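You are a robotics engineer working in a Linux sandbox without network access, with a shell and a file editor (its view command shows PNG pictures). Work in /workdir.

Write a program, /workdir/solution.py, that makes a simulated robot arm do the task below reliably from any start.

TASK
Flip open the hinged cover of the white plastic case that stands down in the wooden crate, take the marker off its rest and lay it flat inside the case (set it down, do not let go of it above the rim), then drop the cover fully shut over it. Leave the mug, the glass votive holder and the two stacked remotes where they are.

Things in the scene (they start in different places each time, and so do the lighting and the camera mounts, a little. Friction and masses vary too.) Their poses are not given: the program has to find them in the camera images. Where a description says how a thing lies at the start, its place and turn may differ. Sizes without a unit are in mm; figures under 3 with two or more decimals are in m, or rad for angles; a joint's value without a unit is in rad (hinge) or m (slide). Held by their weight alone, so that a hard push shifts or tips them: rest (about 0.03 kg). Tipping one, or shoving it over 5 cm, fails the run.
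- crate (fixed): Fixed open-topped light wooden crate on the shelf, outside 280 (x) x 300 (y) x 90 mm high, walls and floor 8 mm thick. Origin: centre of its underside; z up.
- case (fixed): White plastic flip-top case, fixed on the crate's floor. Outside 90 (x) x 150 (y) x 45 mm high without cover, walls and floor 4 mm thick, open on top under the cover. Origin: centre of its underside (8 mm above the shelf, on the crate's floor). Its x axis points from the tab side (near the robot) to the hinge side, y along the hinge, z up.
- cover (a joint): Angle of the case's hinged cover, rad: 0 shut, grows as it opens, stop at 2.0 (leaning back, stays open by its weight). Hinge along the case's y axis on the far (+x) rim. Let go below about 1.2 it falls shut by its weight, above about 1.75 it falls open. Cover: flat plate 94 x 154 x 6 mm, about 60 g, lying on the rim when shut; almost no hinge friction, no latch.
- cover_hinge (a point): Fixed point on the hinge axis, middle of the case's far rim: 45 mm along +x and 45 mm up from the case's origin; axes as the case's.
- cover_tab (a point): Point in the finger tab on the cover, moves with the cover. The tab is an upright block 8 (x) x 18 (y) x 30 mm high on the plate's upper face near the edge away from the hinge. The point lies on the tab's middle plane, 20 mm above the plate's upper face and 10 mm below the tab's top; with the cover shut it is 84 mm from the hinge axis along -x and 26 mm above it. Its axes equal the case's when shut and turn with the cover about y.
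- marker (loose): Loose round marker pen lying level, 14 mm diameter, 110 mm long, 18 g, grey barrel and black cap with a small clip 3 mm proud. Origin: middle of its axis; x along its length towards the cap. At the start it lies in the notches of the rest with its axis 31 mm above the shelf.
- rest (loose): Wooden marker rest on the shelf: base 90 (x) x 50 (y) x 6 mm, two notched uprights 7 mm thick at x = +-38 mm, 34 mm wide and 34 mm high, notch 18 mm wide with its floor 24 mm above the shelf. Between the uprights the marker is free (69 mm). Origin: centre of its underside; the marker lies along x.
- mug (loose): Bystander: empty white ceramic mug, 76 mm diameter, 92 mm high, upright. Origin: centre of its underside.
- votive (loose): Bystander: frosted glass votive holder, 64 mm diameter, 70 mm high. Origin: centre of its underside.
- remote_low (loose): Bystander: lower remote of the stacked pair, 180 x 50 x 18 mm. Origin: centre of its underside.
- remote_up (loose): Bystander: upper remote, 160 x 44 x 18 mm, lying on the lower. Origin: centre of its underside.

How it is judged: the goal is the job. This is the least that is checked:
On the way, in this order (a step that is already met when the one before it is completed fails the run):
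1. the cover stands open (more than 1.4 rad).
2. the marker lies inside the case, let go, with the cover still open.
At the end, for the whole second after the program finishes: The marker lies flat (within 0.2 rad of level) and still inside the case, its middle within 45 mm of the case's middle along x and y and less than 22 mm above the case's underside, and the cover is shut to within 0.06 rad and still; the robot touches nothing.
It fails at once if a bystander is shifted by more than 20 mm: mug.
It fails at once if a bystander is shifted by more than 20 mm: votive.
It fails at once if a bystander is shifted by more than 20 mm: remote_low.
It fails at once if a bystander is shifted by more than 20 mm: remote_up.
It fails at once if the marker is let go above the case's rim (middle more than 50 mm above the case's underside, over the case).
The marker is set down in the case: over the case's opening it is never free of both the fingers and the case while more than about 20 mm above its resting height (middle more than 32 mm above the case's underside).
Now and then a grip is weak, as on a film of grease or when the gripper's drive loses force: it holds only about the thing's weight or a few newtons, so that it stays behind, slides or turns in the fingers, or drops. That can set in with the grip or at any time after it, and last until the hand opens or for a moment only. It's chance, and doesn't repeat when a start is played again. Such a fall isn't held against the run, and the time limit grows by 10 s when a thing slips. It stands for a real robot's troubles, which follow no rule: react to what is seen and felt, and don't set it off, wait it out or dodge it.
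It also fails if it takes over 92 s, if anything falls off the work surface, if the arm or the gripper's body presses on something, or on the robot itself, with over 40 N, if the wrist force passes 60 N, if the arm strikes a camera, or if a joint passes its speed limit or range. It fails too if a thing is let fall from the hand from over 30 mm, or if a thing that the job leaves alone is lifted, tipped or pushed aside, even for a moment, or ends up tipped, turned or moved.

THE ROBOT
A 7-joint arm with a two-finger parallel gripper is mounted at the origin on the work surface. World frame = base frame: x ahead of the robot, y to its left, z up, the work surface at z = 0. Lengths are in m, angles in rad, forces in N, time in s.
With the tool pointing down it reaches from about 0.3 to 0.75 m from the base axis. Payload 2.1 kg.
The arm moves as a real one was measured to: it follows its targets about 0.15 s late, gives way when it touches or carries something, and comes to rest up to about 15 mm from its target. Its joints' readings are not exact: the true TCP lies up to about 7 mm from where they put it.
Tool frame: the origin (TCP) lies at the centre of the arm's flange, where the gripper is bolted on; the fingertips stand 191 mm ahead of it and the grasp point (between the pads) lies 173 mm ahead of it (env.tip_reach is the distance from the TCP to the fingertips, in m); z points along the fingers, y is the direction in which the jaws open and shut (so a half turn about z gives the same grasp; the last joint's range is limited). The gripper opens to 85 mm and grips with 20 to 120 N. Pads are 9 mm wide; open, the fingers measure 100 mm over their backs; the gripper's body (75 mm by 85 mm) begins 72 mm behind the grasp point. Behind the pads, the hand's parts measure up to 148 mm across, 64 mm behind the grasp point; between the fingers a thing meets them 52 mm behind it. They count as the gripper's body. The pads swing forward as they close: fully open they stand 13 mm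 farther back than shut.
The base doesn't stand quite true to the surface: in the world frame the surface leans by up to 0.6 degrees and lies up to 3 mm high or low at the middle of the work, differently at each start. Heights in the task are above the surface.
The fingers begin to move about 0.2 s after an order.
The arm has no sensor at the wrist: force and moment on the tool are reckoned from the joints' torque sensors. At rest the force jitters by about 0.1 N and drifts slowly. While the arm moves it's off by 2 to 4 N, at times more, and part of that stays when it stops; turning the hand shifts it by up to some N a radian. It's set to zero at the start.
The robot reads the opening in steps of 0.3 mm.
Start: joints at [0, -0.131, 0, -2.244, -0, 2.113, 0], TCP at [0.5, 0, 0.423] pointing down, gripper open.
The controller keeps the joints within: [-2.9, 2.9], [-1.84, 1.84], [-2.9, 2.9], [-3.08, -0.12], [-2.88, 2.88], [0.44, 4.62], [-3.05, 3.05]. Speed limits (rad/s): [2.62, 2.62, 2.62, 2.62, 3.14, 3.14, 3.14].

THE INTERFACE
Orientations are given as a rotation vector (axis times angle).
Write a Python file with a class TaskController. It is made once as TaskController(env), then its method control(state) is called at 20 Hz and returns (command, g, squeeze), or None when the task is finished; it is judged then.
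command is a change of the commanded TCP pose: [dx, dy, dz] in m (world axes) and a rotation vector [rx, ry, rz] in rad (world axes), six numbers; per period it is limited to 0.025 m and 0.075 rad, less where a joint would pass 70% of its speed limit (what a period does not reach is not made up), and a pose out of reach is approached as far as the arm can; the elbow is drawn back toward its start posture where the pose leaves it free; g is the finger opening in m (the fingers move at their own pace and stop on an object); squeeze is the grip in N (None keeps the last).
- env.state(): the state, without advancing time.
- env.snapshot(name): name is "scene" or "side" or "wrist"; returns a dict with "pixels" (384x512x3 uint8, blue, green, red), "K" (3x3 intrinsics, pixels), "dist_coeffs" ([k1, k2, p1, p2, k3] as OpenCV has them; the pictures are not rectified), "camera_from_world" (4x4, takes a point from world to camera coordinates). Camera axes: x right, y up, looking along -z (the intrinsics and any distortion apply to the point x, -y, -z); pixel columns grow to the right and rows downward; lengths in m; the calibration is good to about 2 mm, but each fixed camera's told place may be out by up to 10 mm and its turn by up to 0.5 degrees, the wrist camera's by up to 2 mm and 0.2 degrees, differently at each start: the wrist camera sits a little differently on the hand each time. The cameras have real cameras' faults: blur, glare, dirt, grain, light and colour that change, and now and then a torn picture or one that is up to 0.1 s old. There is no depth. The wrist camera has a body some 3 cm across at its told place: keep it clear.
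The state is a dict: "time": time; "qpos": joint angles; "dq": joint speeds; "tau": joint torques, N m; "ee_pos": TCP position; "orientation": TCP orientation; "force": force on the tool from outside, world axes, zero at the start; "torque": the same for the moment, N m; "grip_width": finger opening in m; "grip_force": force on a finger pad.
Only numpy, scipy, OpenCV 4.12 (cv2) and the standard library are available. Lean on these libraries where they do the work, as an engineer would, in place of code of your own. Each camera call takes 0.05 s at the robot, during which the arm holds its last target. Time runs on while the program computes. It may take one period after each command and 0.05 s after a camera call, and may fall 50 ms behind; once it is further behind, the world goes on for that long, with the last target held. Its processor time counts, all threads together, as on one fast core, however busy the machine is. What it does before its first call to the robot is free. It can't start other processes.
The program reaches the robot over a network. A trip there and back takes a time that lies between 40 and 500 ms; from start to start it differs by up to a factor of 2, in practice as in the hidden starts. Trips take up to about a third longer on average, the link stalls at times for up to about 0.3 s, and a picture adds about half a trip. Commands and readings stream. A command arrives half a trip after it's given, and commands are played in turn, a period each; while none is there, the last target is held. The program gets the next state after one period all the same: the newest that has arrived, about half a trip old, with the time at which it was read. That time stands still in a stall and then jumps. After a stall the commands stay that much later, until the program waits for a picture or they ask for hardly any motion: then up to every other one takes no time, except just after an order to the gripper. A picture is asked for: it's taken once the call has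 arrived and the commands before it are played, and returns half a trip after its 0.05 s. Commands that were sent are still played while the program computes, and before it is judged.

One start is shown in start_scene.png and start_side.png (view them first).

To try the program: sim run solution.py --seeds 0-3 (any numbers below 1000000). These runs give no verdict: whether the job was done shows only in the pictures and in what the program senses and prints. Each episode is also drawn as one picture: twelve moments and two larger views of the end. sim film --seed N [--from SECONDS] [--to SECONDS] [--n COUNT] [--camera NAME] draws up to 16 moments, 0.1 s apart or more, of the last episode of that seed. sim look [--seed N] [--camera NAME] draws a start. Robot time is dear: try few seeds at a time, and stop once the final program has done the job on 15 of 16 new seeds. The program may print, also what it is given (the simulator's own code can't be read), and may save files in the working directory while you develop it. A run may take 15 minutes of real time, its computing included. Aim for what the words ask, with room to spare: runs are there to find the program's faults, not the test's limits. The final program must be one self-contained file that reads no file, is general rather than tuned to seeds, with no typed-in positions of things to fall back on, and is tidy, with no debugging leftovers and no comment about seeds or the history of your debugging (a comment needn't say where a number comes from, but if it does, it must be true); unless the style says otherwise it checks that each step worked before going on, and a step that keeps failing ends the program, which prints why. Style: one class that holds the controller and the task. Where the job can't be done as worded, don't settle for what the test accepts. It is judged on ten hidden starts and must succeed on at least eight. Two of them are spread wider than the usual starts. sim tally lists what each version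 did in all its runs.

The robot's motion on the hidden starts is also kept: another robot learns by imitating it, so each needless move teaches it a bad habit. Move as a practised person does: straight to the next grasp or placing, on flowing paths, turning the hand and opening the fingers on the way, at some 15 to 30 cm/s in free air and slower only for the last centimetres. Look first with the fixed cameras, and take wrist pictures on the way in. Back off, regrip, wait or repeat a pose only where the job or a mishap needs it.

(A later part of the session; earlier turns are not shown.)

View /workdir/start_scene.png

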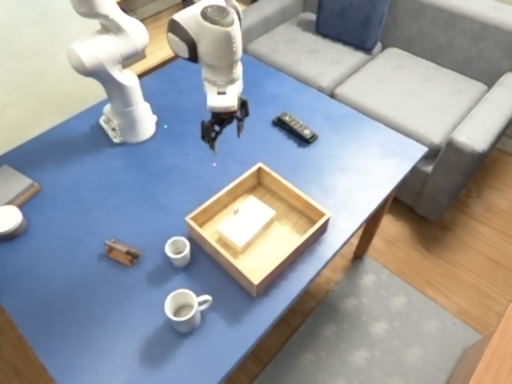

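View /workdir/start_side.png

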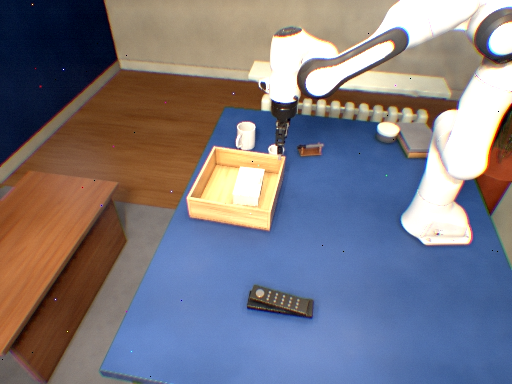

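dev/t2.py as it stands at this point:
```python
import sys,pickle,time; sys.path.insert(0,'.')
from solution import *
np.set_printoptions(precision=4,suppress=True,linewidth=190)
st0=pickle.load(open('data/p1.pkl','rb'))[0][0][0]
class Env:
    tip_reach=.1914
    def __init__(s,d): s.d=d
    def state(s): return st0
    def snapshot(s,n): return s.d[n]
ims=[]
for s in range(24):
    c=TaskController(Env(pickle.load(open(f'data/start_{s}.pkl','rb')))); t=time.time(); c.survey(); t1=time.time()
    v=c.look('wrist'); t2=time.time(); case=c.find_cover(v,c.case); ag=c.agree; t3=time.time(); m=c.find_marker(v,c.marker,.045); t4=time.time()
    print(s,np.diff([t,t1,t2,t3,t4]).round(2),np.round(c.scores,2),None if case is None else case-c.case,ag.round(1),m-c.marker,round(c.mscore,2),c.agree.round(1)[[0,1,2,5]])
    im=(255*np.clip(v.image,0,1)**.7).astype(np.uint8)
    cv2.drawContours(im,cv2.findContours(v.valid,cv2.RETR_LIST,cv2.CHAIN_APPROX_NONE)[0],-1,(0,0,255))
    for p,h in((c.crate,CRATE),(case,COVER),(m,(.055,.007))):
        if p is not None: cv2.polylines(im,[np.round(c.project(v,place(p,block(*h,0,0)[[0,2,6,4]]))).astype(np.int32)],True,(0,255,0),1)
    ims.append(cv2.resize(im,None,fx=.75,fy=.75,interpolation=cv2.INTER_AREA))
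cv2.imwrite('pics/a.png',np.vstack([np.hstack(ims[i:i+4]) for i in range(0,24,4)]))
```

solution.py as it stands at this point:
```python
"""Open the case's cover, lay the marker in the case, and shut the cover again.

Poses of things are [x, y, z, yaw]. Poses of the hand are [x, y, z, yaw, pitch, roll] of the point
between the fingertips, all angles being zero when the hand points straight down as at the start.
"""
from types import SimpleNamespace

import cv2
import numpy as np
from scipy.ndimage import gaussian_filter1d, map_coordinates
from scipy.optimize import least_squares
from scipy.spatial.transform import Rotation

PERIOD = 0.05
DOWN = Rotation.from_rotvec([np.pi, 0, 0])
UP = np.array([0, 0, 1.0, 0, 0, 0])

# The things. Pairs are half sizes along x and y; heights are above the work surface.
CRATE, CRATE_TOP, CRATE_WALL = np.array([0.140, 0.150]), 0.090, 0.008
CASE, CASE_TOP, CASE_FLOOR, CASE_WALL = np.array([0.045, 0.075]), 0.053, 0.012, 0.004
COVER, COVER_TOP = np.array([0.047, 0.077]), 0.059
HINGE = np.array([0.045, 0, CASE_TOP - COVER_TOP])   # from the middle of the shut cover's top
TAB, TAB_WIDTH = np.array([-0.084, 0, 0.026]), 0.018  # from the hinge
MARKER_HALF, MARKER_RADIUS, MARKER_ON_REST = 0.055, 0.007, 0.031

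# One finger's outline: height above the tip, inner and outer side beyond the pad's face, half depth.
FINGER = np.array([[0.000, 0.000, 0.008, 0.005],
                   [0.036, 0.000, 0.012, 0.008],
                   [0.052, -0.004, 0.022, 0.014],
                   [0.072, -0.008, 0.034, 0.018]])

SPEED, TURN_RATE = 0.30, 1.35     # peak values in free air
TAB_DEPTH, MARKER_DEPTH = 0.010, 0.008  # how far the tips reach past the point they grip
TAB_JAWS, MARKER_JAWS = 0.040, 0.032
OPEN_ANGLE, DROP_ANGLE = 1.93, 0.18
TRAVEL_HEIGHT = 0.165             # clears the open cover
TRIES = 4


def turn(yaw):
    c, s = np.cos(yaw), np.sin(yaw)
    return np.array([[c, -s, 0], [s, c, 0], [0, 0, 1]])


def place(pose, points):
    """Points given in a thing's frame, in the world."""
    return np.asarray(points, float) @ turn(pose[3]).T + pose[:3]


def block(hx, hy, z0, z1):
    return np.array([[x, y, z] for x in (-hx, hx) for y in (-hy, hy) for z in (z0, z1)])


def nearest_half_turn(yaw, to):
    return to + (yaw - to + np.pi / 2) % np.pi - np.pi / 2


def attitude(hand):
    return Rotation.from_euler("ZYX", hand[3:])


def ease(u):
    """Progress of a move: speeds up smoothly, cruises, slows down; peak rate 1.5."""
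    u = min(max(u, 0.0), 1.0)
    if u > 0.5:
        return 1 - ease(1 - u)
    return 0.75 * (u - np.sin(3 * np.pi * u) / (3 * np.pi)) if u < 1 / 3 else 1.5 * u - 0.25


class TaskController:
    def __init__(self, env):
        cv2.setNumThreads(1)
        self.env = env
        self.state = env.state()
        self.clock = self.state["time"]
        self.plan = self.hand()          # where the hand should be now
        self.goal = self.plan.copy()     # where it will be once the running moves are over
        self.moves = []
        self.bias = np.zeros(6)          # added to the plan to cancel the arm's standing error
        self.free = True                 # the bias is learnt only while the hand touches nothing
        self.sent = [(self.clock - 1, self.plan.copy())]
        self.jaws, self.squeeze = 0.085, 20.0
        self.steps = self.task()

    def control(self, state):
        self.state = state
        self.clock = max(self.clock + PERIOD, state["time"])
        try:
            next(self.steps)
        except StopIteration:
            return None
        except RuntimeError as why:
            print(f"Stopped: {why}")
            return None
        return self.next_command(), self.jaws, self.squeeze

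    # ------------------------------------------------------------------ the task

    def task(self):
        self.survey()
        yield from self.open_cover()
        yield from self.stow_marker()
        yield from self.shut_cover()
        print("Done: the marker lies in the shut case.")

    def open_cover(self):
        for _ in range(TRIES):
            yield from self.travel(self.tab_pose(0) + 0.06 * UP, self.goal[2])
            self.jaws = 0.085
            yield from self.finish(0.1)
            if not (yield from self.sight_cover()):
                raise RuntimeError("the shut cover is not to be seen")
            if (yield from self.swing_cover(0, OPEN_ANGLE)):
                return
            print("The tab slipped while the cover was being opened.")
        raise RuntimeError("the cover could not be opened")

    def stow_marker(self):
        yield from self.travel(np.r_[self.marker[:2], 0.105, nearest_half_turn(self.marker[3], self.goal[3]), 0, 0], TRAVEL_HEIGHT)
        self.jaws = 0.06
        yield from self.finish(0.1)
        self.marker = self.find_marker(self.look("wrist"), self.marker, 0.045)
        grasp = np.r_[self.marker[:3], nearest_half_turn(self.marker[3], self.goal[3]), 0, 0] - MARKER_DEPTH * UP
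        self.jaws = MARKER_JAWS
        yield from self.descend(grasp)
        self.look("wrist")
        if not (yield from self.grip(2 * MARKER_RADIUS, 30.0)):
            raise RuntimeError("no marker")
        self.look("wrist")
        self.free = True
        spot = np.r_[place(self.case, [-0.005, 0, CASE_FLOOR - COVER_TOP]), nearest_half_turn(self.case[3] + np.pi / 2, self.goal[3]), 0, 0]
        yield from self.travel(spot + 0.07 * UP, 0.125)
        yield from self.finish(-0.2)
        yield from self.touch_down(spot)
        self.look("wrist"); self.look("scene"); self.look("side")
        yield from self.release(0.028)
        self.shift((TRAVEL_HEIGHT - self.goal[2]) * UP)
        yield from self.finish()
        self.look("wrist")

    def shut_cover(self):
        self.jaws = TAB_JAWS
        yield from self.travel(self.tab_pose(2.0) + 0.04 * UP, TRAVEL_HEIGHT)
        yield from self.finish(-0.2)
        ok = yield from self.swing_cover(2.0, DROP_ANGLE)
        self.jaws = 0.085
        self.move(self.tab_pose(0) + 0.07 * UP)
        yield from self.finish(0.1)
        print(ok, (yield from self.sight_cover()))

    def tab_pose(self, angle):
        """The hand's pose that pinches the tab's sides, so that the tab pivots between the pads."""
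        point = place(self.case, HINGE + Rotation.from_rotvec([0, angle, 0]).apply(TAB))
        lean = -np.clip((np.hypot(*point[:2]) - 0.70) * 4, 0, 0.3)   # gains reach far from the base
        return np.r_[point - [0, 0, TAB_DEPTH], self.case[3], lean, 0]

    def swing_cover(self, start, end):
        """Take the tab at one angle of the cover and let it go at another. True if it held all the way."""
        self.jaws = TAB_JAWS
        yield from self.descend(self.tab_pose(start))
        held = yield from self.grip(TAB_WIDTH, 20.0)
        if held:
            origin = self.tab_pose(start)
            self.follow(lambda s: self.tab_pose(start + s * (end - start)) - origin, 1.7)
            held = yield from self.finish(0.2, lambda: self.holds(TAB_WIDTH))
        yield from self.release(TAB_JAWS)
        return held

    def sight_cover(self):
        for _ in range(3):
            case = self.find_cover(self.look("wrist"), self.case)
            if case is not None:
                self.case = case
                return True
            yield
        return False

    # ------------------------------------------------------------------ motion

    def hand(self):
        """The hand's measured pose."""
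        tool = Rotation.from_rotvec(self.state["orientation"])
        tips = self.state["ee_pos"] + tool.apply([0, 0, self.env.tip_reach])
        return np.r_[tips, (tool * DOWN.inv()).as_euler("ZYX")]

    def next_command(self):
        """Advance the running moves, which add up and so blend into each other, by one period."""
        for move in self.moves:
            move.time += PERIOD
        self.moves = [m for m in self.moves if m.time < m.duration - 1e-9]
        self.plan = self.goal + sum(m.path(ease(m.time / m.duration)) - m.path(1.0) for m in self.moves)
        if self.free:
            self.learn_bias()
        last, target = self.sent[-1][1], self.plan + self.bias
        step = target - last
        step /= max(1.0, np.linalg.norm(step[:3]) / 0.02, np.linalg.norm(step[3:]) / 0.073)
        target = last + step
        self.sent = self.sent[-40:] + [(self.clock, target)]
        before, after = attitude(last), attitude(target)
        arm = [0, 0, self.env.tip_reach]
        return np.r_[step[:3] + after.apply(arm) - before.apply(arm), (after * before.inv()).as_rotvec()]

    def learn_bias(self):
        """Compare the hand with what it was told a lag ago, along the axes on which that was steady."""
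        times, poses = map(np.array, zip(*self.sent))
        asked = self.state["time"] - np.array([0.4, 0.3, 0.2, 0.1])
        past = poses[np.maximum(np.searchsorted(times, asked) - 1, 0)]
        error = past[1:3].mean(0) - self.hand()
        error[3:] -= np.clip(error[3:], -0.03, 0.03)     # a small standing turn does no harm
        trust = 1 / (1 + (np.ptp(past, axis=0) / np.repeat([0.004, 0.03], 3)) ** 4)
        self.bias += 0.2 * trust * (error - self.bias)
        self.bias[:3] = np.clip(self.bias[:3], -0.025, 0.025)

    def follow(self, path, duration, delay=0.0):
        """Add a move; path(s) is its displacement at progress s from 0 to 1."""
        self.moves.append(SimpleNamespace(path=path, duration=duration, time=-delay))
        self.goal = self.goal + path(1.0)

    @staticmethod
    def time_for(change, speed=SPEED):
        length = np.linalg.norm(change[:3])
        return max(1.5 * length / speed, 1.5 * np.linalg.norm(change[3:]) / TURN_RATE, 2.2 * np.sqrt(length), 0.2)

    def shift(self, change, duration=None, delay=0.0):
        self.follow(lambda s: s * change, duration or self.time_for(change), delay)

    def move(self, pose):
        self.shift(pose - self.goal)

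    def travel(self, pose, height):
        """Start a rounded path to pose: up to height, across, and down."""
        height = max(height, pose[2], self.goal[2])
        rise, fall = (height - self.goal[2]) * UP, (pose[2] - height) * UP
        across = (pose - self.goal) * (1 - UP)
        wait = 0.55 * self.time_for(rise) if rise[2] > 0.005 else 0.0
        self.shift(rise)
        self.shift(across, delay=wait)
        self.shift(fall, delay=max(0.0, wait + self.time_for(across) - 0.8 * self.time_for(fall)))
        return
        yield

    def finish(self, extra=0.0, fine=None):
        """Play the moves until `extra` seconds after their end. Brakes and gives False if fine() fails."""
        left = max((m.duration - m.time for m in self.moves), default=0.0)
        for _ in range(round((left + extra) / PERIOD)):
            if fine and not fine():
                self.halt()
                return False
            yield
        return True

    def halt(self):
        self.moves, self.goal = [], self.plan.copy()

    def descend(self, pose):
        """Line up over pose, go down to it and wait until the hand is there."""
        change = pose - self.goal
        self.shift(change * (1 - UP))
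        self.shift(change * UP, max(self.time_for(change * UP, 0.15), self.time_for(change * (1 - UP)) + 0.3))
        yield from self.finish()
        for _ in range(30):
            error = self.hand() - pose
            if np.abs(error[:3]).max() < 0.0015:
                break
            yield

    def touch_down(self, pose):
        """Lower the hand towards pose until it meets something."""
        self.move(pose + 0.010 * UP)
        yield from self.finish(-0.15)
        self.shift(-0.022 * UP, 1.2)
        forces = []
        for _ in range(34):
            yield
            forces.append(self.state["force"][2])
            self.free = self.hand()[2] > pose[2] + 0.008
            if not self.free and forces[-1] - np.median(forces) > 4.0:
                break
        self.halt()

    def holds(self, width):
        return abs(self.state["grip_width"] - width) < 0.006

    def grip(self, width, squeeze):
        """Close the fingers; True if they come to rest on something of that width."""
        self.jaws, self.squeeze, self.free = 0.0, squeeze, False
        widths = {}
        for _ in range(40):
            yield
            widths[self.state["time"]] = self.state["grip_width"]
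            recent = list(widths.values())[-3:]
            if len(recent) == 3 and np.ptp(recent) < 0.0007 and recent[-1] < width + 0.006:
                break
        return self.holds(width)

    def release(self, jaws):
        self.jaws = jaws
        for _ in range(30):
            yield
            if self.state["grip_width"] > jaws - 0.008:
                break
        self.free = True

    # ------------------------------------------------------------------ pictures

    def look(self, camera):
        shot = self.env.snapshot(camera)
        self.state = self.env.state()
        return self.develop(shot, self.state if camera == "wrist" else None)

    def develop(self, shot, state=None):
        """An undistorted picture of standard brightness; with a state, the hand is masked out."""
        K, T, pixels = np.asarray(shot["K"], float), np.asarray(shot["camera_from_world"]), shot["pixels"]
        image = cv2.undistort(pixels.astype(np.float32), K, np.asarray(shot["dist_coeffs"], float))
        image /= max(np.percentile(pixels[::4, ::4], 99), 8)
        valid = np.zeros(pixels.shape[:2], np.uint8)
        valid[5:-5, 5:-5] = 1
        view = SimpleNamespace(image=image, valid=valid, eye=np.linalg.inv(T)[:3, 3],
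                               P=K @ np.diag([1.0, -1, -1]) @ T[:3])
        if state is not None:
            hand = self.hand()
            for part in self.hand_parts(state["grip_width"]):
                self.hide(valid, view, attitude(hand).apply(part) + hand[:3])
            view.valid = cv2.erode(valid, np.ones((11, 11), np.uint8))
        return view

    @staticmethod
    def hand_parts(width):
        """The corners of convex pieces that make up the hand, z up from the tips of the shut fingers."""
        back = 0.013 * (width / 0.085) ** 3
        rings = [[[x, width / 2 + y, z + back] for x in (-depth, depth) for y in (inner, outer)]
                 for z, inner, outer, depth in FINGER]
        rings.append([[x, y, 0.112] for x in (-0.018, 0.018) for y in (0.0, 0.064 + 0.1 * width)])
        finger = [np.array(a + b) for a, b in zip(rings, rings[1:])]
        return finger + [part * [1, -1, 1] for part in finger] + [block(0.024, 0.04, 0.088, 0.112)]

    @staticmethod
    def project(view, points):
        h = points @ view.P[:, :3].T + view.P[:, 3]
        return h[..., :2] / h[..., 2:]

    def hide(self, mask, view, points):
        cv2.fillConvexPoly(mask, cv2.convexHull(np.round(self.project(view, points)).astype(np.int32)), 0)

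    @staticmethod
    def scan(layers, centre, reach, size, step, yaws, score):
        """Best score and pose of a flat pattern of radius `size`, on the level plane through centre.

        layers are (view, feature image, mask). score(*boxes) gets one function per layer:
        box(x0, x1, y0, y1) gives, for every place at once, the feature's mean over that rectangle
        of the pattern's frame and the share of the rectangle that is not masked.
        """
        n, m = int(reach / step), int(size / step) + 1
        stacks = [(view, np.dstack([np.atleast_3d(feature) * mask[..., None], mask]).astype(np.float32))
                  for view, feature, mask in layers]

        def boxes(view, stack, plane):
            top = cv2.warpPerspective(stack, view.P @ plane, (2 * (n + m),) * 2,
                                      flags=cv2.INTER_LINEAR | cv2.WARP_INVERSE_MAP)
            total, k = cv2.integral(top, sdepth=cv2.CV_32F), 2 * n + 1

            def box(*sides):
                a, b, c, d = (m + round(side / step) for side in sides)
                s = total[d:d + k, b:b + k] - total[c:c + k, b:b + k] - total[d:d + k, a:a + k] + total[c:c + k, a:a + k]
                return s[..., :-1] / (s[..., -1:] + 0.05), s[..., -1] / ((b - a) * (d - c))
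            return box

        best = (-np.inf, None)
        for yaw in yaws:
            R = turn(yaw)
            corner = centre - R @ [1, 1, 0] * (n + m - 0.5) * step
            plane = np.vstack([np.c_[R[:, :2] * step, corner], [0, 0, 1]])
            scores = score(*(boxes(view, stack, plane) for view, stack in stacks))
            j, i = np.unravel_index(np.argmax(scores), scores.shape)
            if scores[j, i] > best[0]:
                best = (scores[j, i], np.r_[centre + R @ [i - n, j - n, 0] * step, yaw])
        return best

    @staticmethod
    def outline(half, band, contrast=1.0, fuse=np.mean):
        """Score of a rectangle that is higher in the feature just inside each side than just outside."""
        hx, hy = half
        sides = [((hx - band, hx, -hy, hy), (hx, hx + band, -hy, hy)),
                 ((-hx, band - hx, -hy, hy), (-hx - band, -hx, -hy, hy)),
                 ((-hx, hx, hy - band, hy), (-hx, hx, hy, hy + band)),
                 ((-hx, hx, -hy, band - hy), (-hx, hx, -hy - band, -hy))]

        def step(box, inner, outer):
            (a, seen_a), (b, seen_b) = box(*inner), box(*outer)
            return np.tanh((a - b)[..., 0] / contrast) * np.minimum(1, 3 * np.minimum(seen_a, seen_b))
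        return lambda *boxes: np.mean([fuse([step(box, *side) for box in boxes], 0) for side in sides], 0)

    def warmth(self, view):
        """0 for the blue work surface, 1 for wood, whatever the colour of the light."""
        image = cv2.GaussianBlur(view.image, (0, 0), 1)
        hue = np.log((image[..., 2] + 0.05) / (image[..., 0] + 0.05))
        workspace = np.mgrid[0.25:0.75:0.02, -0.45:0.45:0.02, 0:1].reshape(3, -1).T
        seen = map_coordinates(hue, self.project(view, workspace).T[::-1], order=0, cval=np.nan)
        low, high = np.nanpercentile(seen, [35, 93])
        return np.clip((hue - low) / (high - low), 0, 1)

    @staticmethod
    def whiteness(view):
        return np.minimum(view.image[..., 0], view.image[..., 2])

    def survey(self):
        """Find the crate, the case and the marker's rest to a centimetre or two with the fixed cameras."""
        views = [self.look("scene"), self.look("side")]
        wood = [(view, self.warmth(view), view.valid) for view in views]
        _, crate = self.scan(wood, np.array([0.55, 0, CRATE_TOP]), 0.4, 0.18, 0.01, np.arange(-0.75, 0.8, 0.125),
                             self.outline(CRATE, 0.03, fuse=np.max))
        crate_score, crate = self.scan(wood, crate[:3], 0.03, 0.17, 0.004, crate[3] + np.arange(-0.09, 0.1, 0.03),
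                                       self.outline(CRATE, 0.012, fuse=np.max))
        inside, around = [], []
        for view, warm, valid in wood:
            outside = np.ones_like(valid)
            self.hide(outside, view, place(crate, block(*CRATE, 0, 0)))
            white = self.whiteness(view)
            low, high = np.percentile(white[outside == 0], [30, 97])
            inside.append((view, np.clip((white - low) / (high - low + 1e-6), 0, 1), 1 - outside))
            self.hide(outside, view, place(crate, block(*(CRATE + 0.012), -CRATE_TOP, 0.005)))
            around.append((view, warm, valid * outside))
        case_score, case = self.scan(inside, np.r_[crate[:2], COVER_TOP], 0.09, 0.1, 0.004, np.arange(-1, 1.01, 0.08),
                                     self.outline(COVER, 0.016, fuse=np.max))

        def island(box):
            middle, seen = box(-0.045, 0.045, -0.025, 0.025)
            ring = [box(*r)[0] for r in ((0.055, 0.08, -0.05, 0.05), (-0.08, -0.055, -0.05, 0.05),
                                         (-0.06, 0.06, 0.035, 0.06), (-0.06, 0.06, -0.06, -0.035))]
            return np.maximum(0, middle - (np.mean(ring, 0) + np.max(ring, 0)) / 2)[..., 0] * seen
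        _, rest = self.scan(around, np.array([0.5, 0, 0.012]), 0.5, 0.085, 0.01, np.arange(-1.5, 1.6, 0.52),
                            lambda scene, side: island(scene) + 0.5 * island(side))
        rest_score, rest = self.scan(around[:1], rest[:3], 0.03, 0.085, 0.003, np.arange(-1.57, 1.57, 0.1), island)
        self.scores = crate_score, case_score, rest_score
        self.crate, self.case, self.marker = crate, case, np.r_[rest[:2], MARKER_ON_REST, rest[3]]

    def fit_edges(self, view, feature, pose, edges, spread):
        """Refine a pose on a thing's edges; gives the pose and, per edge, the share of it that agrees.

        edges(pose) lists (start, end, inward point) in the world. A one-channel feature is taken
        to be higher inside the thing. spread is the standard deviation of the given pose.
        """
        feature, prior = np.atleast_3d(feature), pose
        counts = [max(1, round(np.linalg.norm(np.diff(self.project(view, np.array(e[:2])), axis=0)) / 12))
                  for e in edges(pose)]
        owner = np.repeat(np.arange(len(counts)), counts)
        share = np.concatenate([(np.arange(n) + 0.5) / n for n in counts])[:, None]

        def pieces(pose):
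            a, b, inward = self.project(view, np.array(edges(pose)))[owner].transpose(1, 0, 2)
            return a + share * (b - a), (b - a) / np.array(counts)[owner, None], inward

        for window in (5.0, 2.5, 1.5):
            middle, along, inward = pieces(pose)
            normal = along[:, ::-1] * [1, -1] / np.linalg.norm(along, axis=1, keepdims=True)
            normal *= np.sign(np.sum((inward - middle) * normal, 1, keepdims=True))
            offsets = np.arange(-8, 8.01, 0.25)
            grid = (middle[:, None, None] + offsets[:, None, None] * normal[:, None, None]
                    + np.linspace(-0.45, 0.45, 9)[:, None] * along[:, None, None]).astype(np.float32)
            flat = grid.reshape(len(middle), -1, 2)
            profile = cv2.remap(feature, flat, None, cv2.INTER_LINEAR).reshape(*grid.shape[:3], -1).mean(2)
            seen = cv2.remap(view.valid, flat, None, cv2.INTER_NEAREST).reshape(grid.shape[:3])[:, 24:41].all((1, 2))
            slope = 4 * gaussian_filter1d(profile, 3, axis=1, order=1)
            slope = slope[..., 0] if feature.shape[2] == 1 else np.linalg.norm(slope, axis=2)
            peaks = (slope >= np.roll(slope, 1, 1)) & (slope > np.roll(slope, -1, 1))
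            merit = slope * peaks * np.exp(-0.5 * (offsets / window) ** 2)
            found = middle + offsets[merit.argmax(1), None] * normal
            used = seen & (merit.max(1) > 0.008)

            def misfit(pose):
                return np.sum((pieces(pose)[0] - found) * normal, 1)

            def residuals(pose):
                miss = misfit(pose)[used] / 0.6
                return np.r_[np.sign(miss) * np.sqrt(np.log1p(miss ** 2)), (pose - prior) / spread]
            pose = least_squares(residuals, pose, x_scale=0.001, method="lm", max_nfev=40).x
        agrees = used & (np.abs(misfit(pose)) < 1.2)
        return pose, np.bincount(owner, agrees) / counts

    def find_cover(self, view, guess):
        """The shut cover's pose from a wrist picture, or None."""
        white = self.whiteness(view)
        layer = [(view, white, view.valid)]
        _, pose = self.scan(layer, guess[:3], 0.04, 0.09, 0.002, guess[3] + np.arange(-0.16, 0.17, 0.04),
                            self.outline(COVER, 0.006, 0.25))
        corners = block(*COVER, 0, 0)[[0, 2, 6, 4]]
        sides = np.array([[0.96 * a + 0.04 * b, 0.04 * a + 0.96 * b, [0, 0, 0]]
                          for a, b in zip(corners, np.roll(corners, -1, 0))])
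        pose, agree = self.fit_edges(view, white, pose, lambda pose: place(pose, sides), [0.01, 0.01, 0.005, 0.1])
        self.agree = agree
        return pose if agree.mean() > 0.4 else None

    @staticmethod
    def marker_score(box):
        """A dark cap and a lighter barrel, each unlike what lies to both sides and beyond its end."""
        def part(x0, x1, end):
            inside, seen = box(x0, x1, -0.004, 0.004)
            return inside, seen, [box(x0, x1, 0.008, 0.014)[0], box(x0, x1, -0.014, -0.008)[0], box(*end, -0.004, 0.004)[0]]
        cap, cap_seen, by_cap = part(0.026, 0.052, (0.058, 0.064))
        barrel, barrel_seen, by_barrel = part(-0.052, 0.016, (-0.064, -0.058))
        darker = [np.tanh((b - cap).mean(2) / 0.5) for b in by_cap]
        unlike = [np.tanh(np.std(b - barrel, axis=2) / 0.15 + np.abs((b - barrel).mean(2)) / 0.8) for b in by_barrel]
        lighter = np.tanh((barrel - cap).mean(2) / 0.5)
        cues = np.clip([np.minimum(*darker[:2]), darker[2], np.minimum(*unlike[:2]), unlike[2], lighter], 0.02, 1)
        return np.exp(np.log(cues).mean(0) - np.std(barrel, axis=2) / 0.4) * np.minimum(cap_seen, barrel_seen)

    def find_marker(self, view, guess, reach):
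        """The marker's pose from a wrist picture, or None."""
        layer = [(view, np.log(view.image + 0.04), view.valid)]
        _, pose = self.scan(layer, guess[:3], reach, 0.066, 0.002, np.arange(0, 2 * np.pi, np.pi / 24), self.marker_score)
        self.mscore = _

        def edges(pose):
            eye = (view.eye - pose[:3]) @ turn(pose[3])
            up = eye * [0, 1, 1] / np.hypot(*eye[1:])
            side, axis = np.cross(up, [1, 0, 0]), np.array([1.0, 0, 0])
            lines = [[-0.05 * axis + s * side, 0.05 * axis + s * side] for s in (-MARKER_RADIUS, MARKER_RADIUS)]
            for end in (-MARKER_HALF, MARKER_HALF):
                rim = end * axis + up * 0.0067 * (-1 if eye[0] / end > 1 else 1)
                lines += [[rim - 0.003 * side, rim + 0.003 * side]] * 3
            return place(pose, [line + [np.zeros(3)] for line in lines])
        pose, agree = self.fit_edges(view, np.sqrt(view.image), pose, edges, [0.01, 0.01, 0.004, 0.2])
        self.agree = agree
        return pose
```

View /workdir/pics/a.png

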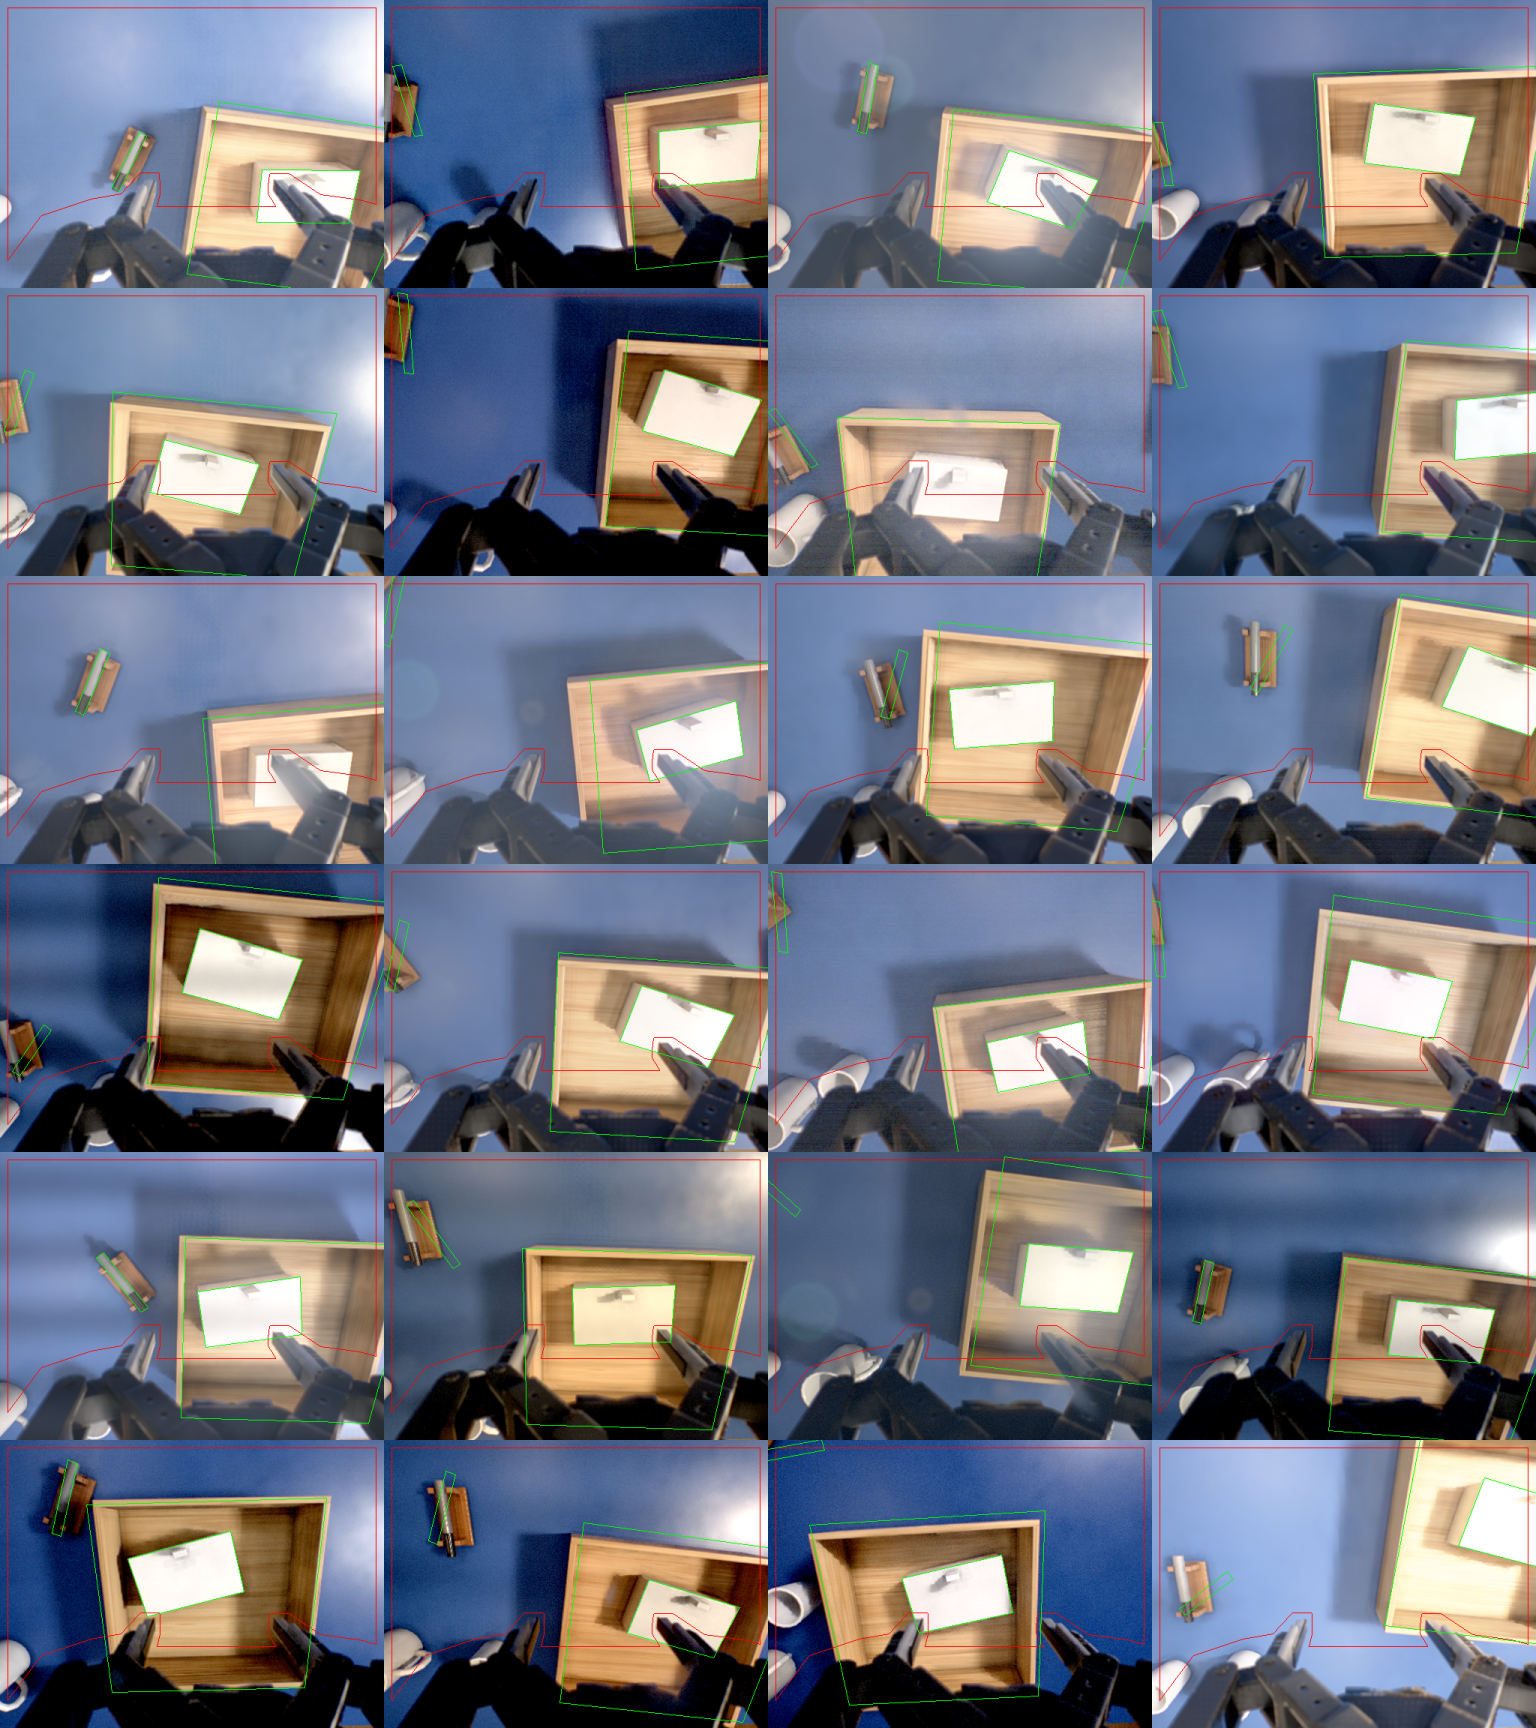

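```bash
cd /workdir; python3 - <<'E'
s=open('solution.py').read()
def rep(a,b):
    global s
    assert a in s,a
    s=s.replace(a,b)
rep("""            total, k = cv2.integral(top, sdepth=cv2.CV_32F), 2 * n + 1
""","""            total, k = cv2.integral(top, sdepth=cv2.CV_32F).transpose(2, 0, 1).copy(), 2 * n + 1
""")
rep("""                s = total[d:d + k, b:b + k] - total[c:c + k, b:b + k] - total[d:d + k, a:a + k] + total[c:c + k, a:a + k]
                return s[..., :-1] / (s[..., -1:] + 0.05), s[..., -1] / ((b - a) * (d - c))
""","""                rows = total[:, d:d + k, a:b + k] - total[:, c:c + k, a:b + k]
                sums = rows[..., b - a:] - rows[..., :k]
                return sums[:-1] / (sums[-1] + 0.05), sums[-1] / ((b - a) * (d - c))
""")
rep("(a - b)[..., 0] / contrast","(a - b)[0] / contrast")
rep("/ 2)[..., 0] * seen","/ 2)[0] * seen")
rep("[block(0.024, 0.04, 0.088, 0.112)]","[block(0.012, 0.04, 0.090, 0.112)]")
rep("[0.052, -0.004, 0.022, 0.014]","[0.052, -0.004, 0.022, 0.012]")
rep("[0.072, -0.008, 0.034, 0.018]","[0.072, -0.008, 0.034, 0.015]")
a=s.index('        def part(x0, x1, end):'); b=s.index('        self.mscore')
s=s[:a]+'''        def part(x0, x1, *end):
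            inside, seen = box(x0, x1, -0.004, 0.004)
            around = [box(x0, x1, 0.008, 0.014), box(x0, x1, -0.014, -0.008)] + [box(*e, -0.004, 0.004) for e in end]
            return inside, seen, [mean - inside for mean, _ in around]
        cap, seen, steps = part(0.026, 0.052, (0.058, 0.064))
        cues = [np.minimum(steps[0][0], steps[1][0]) / 0.5, steps[2][0] / 0.5]
        tint = 0
        for span in ((-0.052, -0.030, (-0.064, -0.058)), (-0.030, -0.006), (-0.006, 0.016)):
            barrel, barrel_seen, steps = part(*span)
            unlike = [np.abs(step[0]) / 0.8 + np.abs(step[1]) / 0.4 for step in steps]
            cues += [np.minimum(*unlike[:2]), (barrel[0] - cap[0]) / 0.5] + unlike[2:]
            tint, seen = np.maximum(tint, np.abs(barrel[1])), np.minimum(seen, barrel_seen + 0.3)
        return np.exp(np.log(np.tanh(np.maximum(cues, 0.02))).mean(0) - tint) * seen

    @staticmethod
    def marker_layer(view):
        blue, green, red = np.log(view.image + 0.04).transpose(2, 0, 1)
        return view, np.dstack([(blue + green + red) / 3, red - blue]), view.valid

    def find_marker(self, view, guess, reach):
        """The marker's pose from a wrist picture, or None."""
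        yaws = guess[3] + np.add.outer([0, np.pi], np.arange(-0.48, 0.5, 0.12)).ravel()
        _, pose = self.scan([self.marker_layer(view)], guess[:3], reach, 0.066, 0.002, yaws, self.marker_score)
'''+s[b:]
open('solution.py','w').write(s)
E
OMP_NUM_THREADS=1 python3 dev/t2.py | cut -c1-25,100-
cat > dev/dbg.py <<'E'


import pickle as _pk
_Base = TaskController
class TaskController(_Base):
    def __init__(s, env):
        s._log=[]; s._shots=[]; s._ev=[]; s._key=None
        np.set_printoptions(precision=4,suppress=True,linewidth=200)
        super().__init__(env)
    def develop(s, shot, state=None):
        if s._key is None: s._key='%08d'%(abs(shot['camera_from_world'][0,3])*1e8%1e8); print('KEY',s._key)
        s._shots.append((shot,s.state,state is not None)); return super().develop(shot,state)
    def control(s, st):
        r=super().control(st)
        s._log.append((st,s.plan.copy(),s.bias.copy(),s.hand(),s.jaws))
        if r is None or (st['time']>85 and len(s._log)%20==0):
            _pk.dump(dict(log=s._log,shots=s._shots,ev=s._ev,crate=getattr(s,'crate',None)),open('/workdir/data/r_%s.pkl'%s._key,'wb'))
        return r
def _wrap(name):
    import inspect
    f=getattr(_Base,name,None)
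    if f is None: return
    def note(s,a,r):
        s._ev.append((name,s.state['time'],len(s._shots)-1,[x for x in a if isinstance(x,(float,int,np.ndarray))],r))
        ex=''
        if name in('descend',): ex=(s.hand()-a[0])[:3]*1000
        if name=='touch_down': ex=(s.hand()-a[0])[:3]*1000
        if name in('grip','release'): ex=round(s.state['grip_width'],4)
        print('%.2f'%s.state['time'],name,r,ex)
    if inspect.isgeneratorfunction(f):
        def g(s,*a,**k):
            r=yield from f(s,*a,**k); note(s,a,r); return r
    else:
        def g(s,*a,**k):
            r=f(s,*a,**k); note(s,a,r); return r
    setattr(TaskController,name,g)
for _n in('survey','find_cover','find_marker','descend','grip','release','touch_down','search_marker','plan_grasp','lies_in_case','pick_marker','lay_marker'): _wrap(_n)
E
cat > dev/run.sh <<'E'
#!/bin/bash
cd /workdir; cat solution.py dev/dbg.py $2 > dev/try.py; sim run dev/try.py --seeds $1 > dev/out.txt; cat dev/out.txt >> dev/all_out.txt
python3 - <<'P'
import re,os
for m in re.finditer(r'seed (\d+):(?:(?!seed \d+:).)*?KEY (\d+)',open('dev/out.txt').read(),re.S):
    if os.path.exists(f'data/r_{m[2]}.pkl'): os.rename(f'data/r_{m[2]}.pkl',f'data/run_{m[1]}.pkl')
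P
cat dev/out.txt
E
chmod +x dev/run.sh
```

View /workdir/pics/a.png

```text
0 [0.31 0.01 0.07 0.18] [15 -0.0208  0.0009  0.0156] 0.79 [1. 1. 1. 1.]
1 [0.3  0.02 0.09 0.27] [76 -0.0019  0.0004  3.1148] 0.38 [0.7 0.  0.  0. ]
2 [0.31 0.02 0.08 0.25] [47 -0.0155 -0.0037 -0.0816] 0.57 [0.7 0.9 1.  1. ]
3 [0.31 0.01 0.08 0.15] [14  0.0329 -0.0007 -0.4582] 0.24 [0.  0.3 0.  1. ]
4 [0.3  0.01 0.11 0.26] [55  0.0385 -0.0005  3.0687] 0.32 [0.  0.7 0.  0. ]
5 [0.4  0.02 0.09 0.35] [61  0.0395 -0.0018  3.1005] 0.25 [0.5 0.6 1.  0. ]
6 [0.25 0.01 0.05 0.13] [33  0.0413 -0.001  -0.025 ] 0.38 [1.  0.1 0.  1. ]
7 [0.27 0.01 0.06 0.16] [51  0.031  -0.0001  0.3574] 0.27 [0.2 0.4 0.  0. ]
8 [0.27 0.02 0.2  0.16] [24 -0.0075 -0.0026  0.0438] 0.75 [0.7 1.  1.  1. ]
9 [0.3  0.02 0.07 0.1 ] [1 0.0574 0.     0.    ] 0.05 [0. 0. 0. 0.]
10 [0.28 0.01 0.06 0.17] -0.016  -0.0005  0.0002] 0.76 [1. 1. 1. 1.]
11 [0.3  0.02 0.06 0.2 ] 217  0.0013 -0.0051 -0.0822] 0.73 [0.7 0.7 1.  1. ]
12 [0.28 0.02 0.07 0.17] -0.0152  0.     -0.0602] 0.8 [0.  0.7 0.  1. ]
13 [0.31 0.02 0.09 0.19] 1  0.0392 0.0009 3.1707] 0.16 [0.6 0.1 0.  0. ]
14 [0.31 0.01 0.08 0.19] 093  0.0532  0.0007  0.4409] 0.09 [0.5 0.  0.  0. ]
15 [0.32 0.02 0.09 0.19] 09 0.0234 0.0008 3.0183] 0.1 [0.4 0.  0.  0. ]
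16 [0.3  0.02 0.06 0.22] 272 -0.0364  0.001   3.1429] 0.68 [0.7 0.7 1.  1. ]
17 [0.29 0.01 0.07 0.19] 041 -0.0124 -0.0007 -0.0229] 0.53 [0.6 1.  0.  1. ]
18 [0.27 0.01 0.07 0.08] 208  0.0419  0.      0.48  ] 0.03 [0. 0. 0. 0.]
19 [0.27 0.01 0.08 0.25] 231 -0.0198 -0.0073  0.0287] 0.86 [0.8 1.  1.  1. ]
20 [0.27 0.02 0.06 0.17] 073 -0.0095  0.0024 -0.0712] 0.9 [1.  0.9 1.  1. ]
21 [0.32 0.02 0.09 0.27] 185 -0.0112 -0.0064  0.1506] 0.64 [0.6 0.6 1.  1. ]
22 [0.31 0.01 0.07 0.11] 41 0.005  0.0001 2.7949] 0.05 [0.1 0.  0.  0. ]
23 [0.28 0.01 0.06 0.18] 198 -0.0156  0.0038 -0.0476] 0.64 [0.9 1.  1.  1. ]
```

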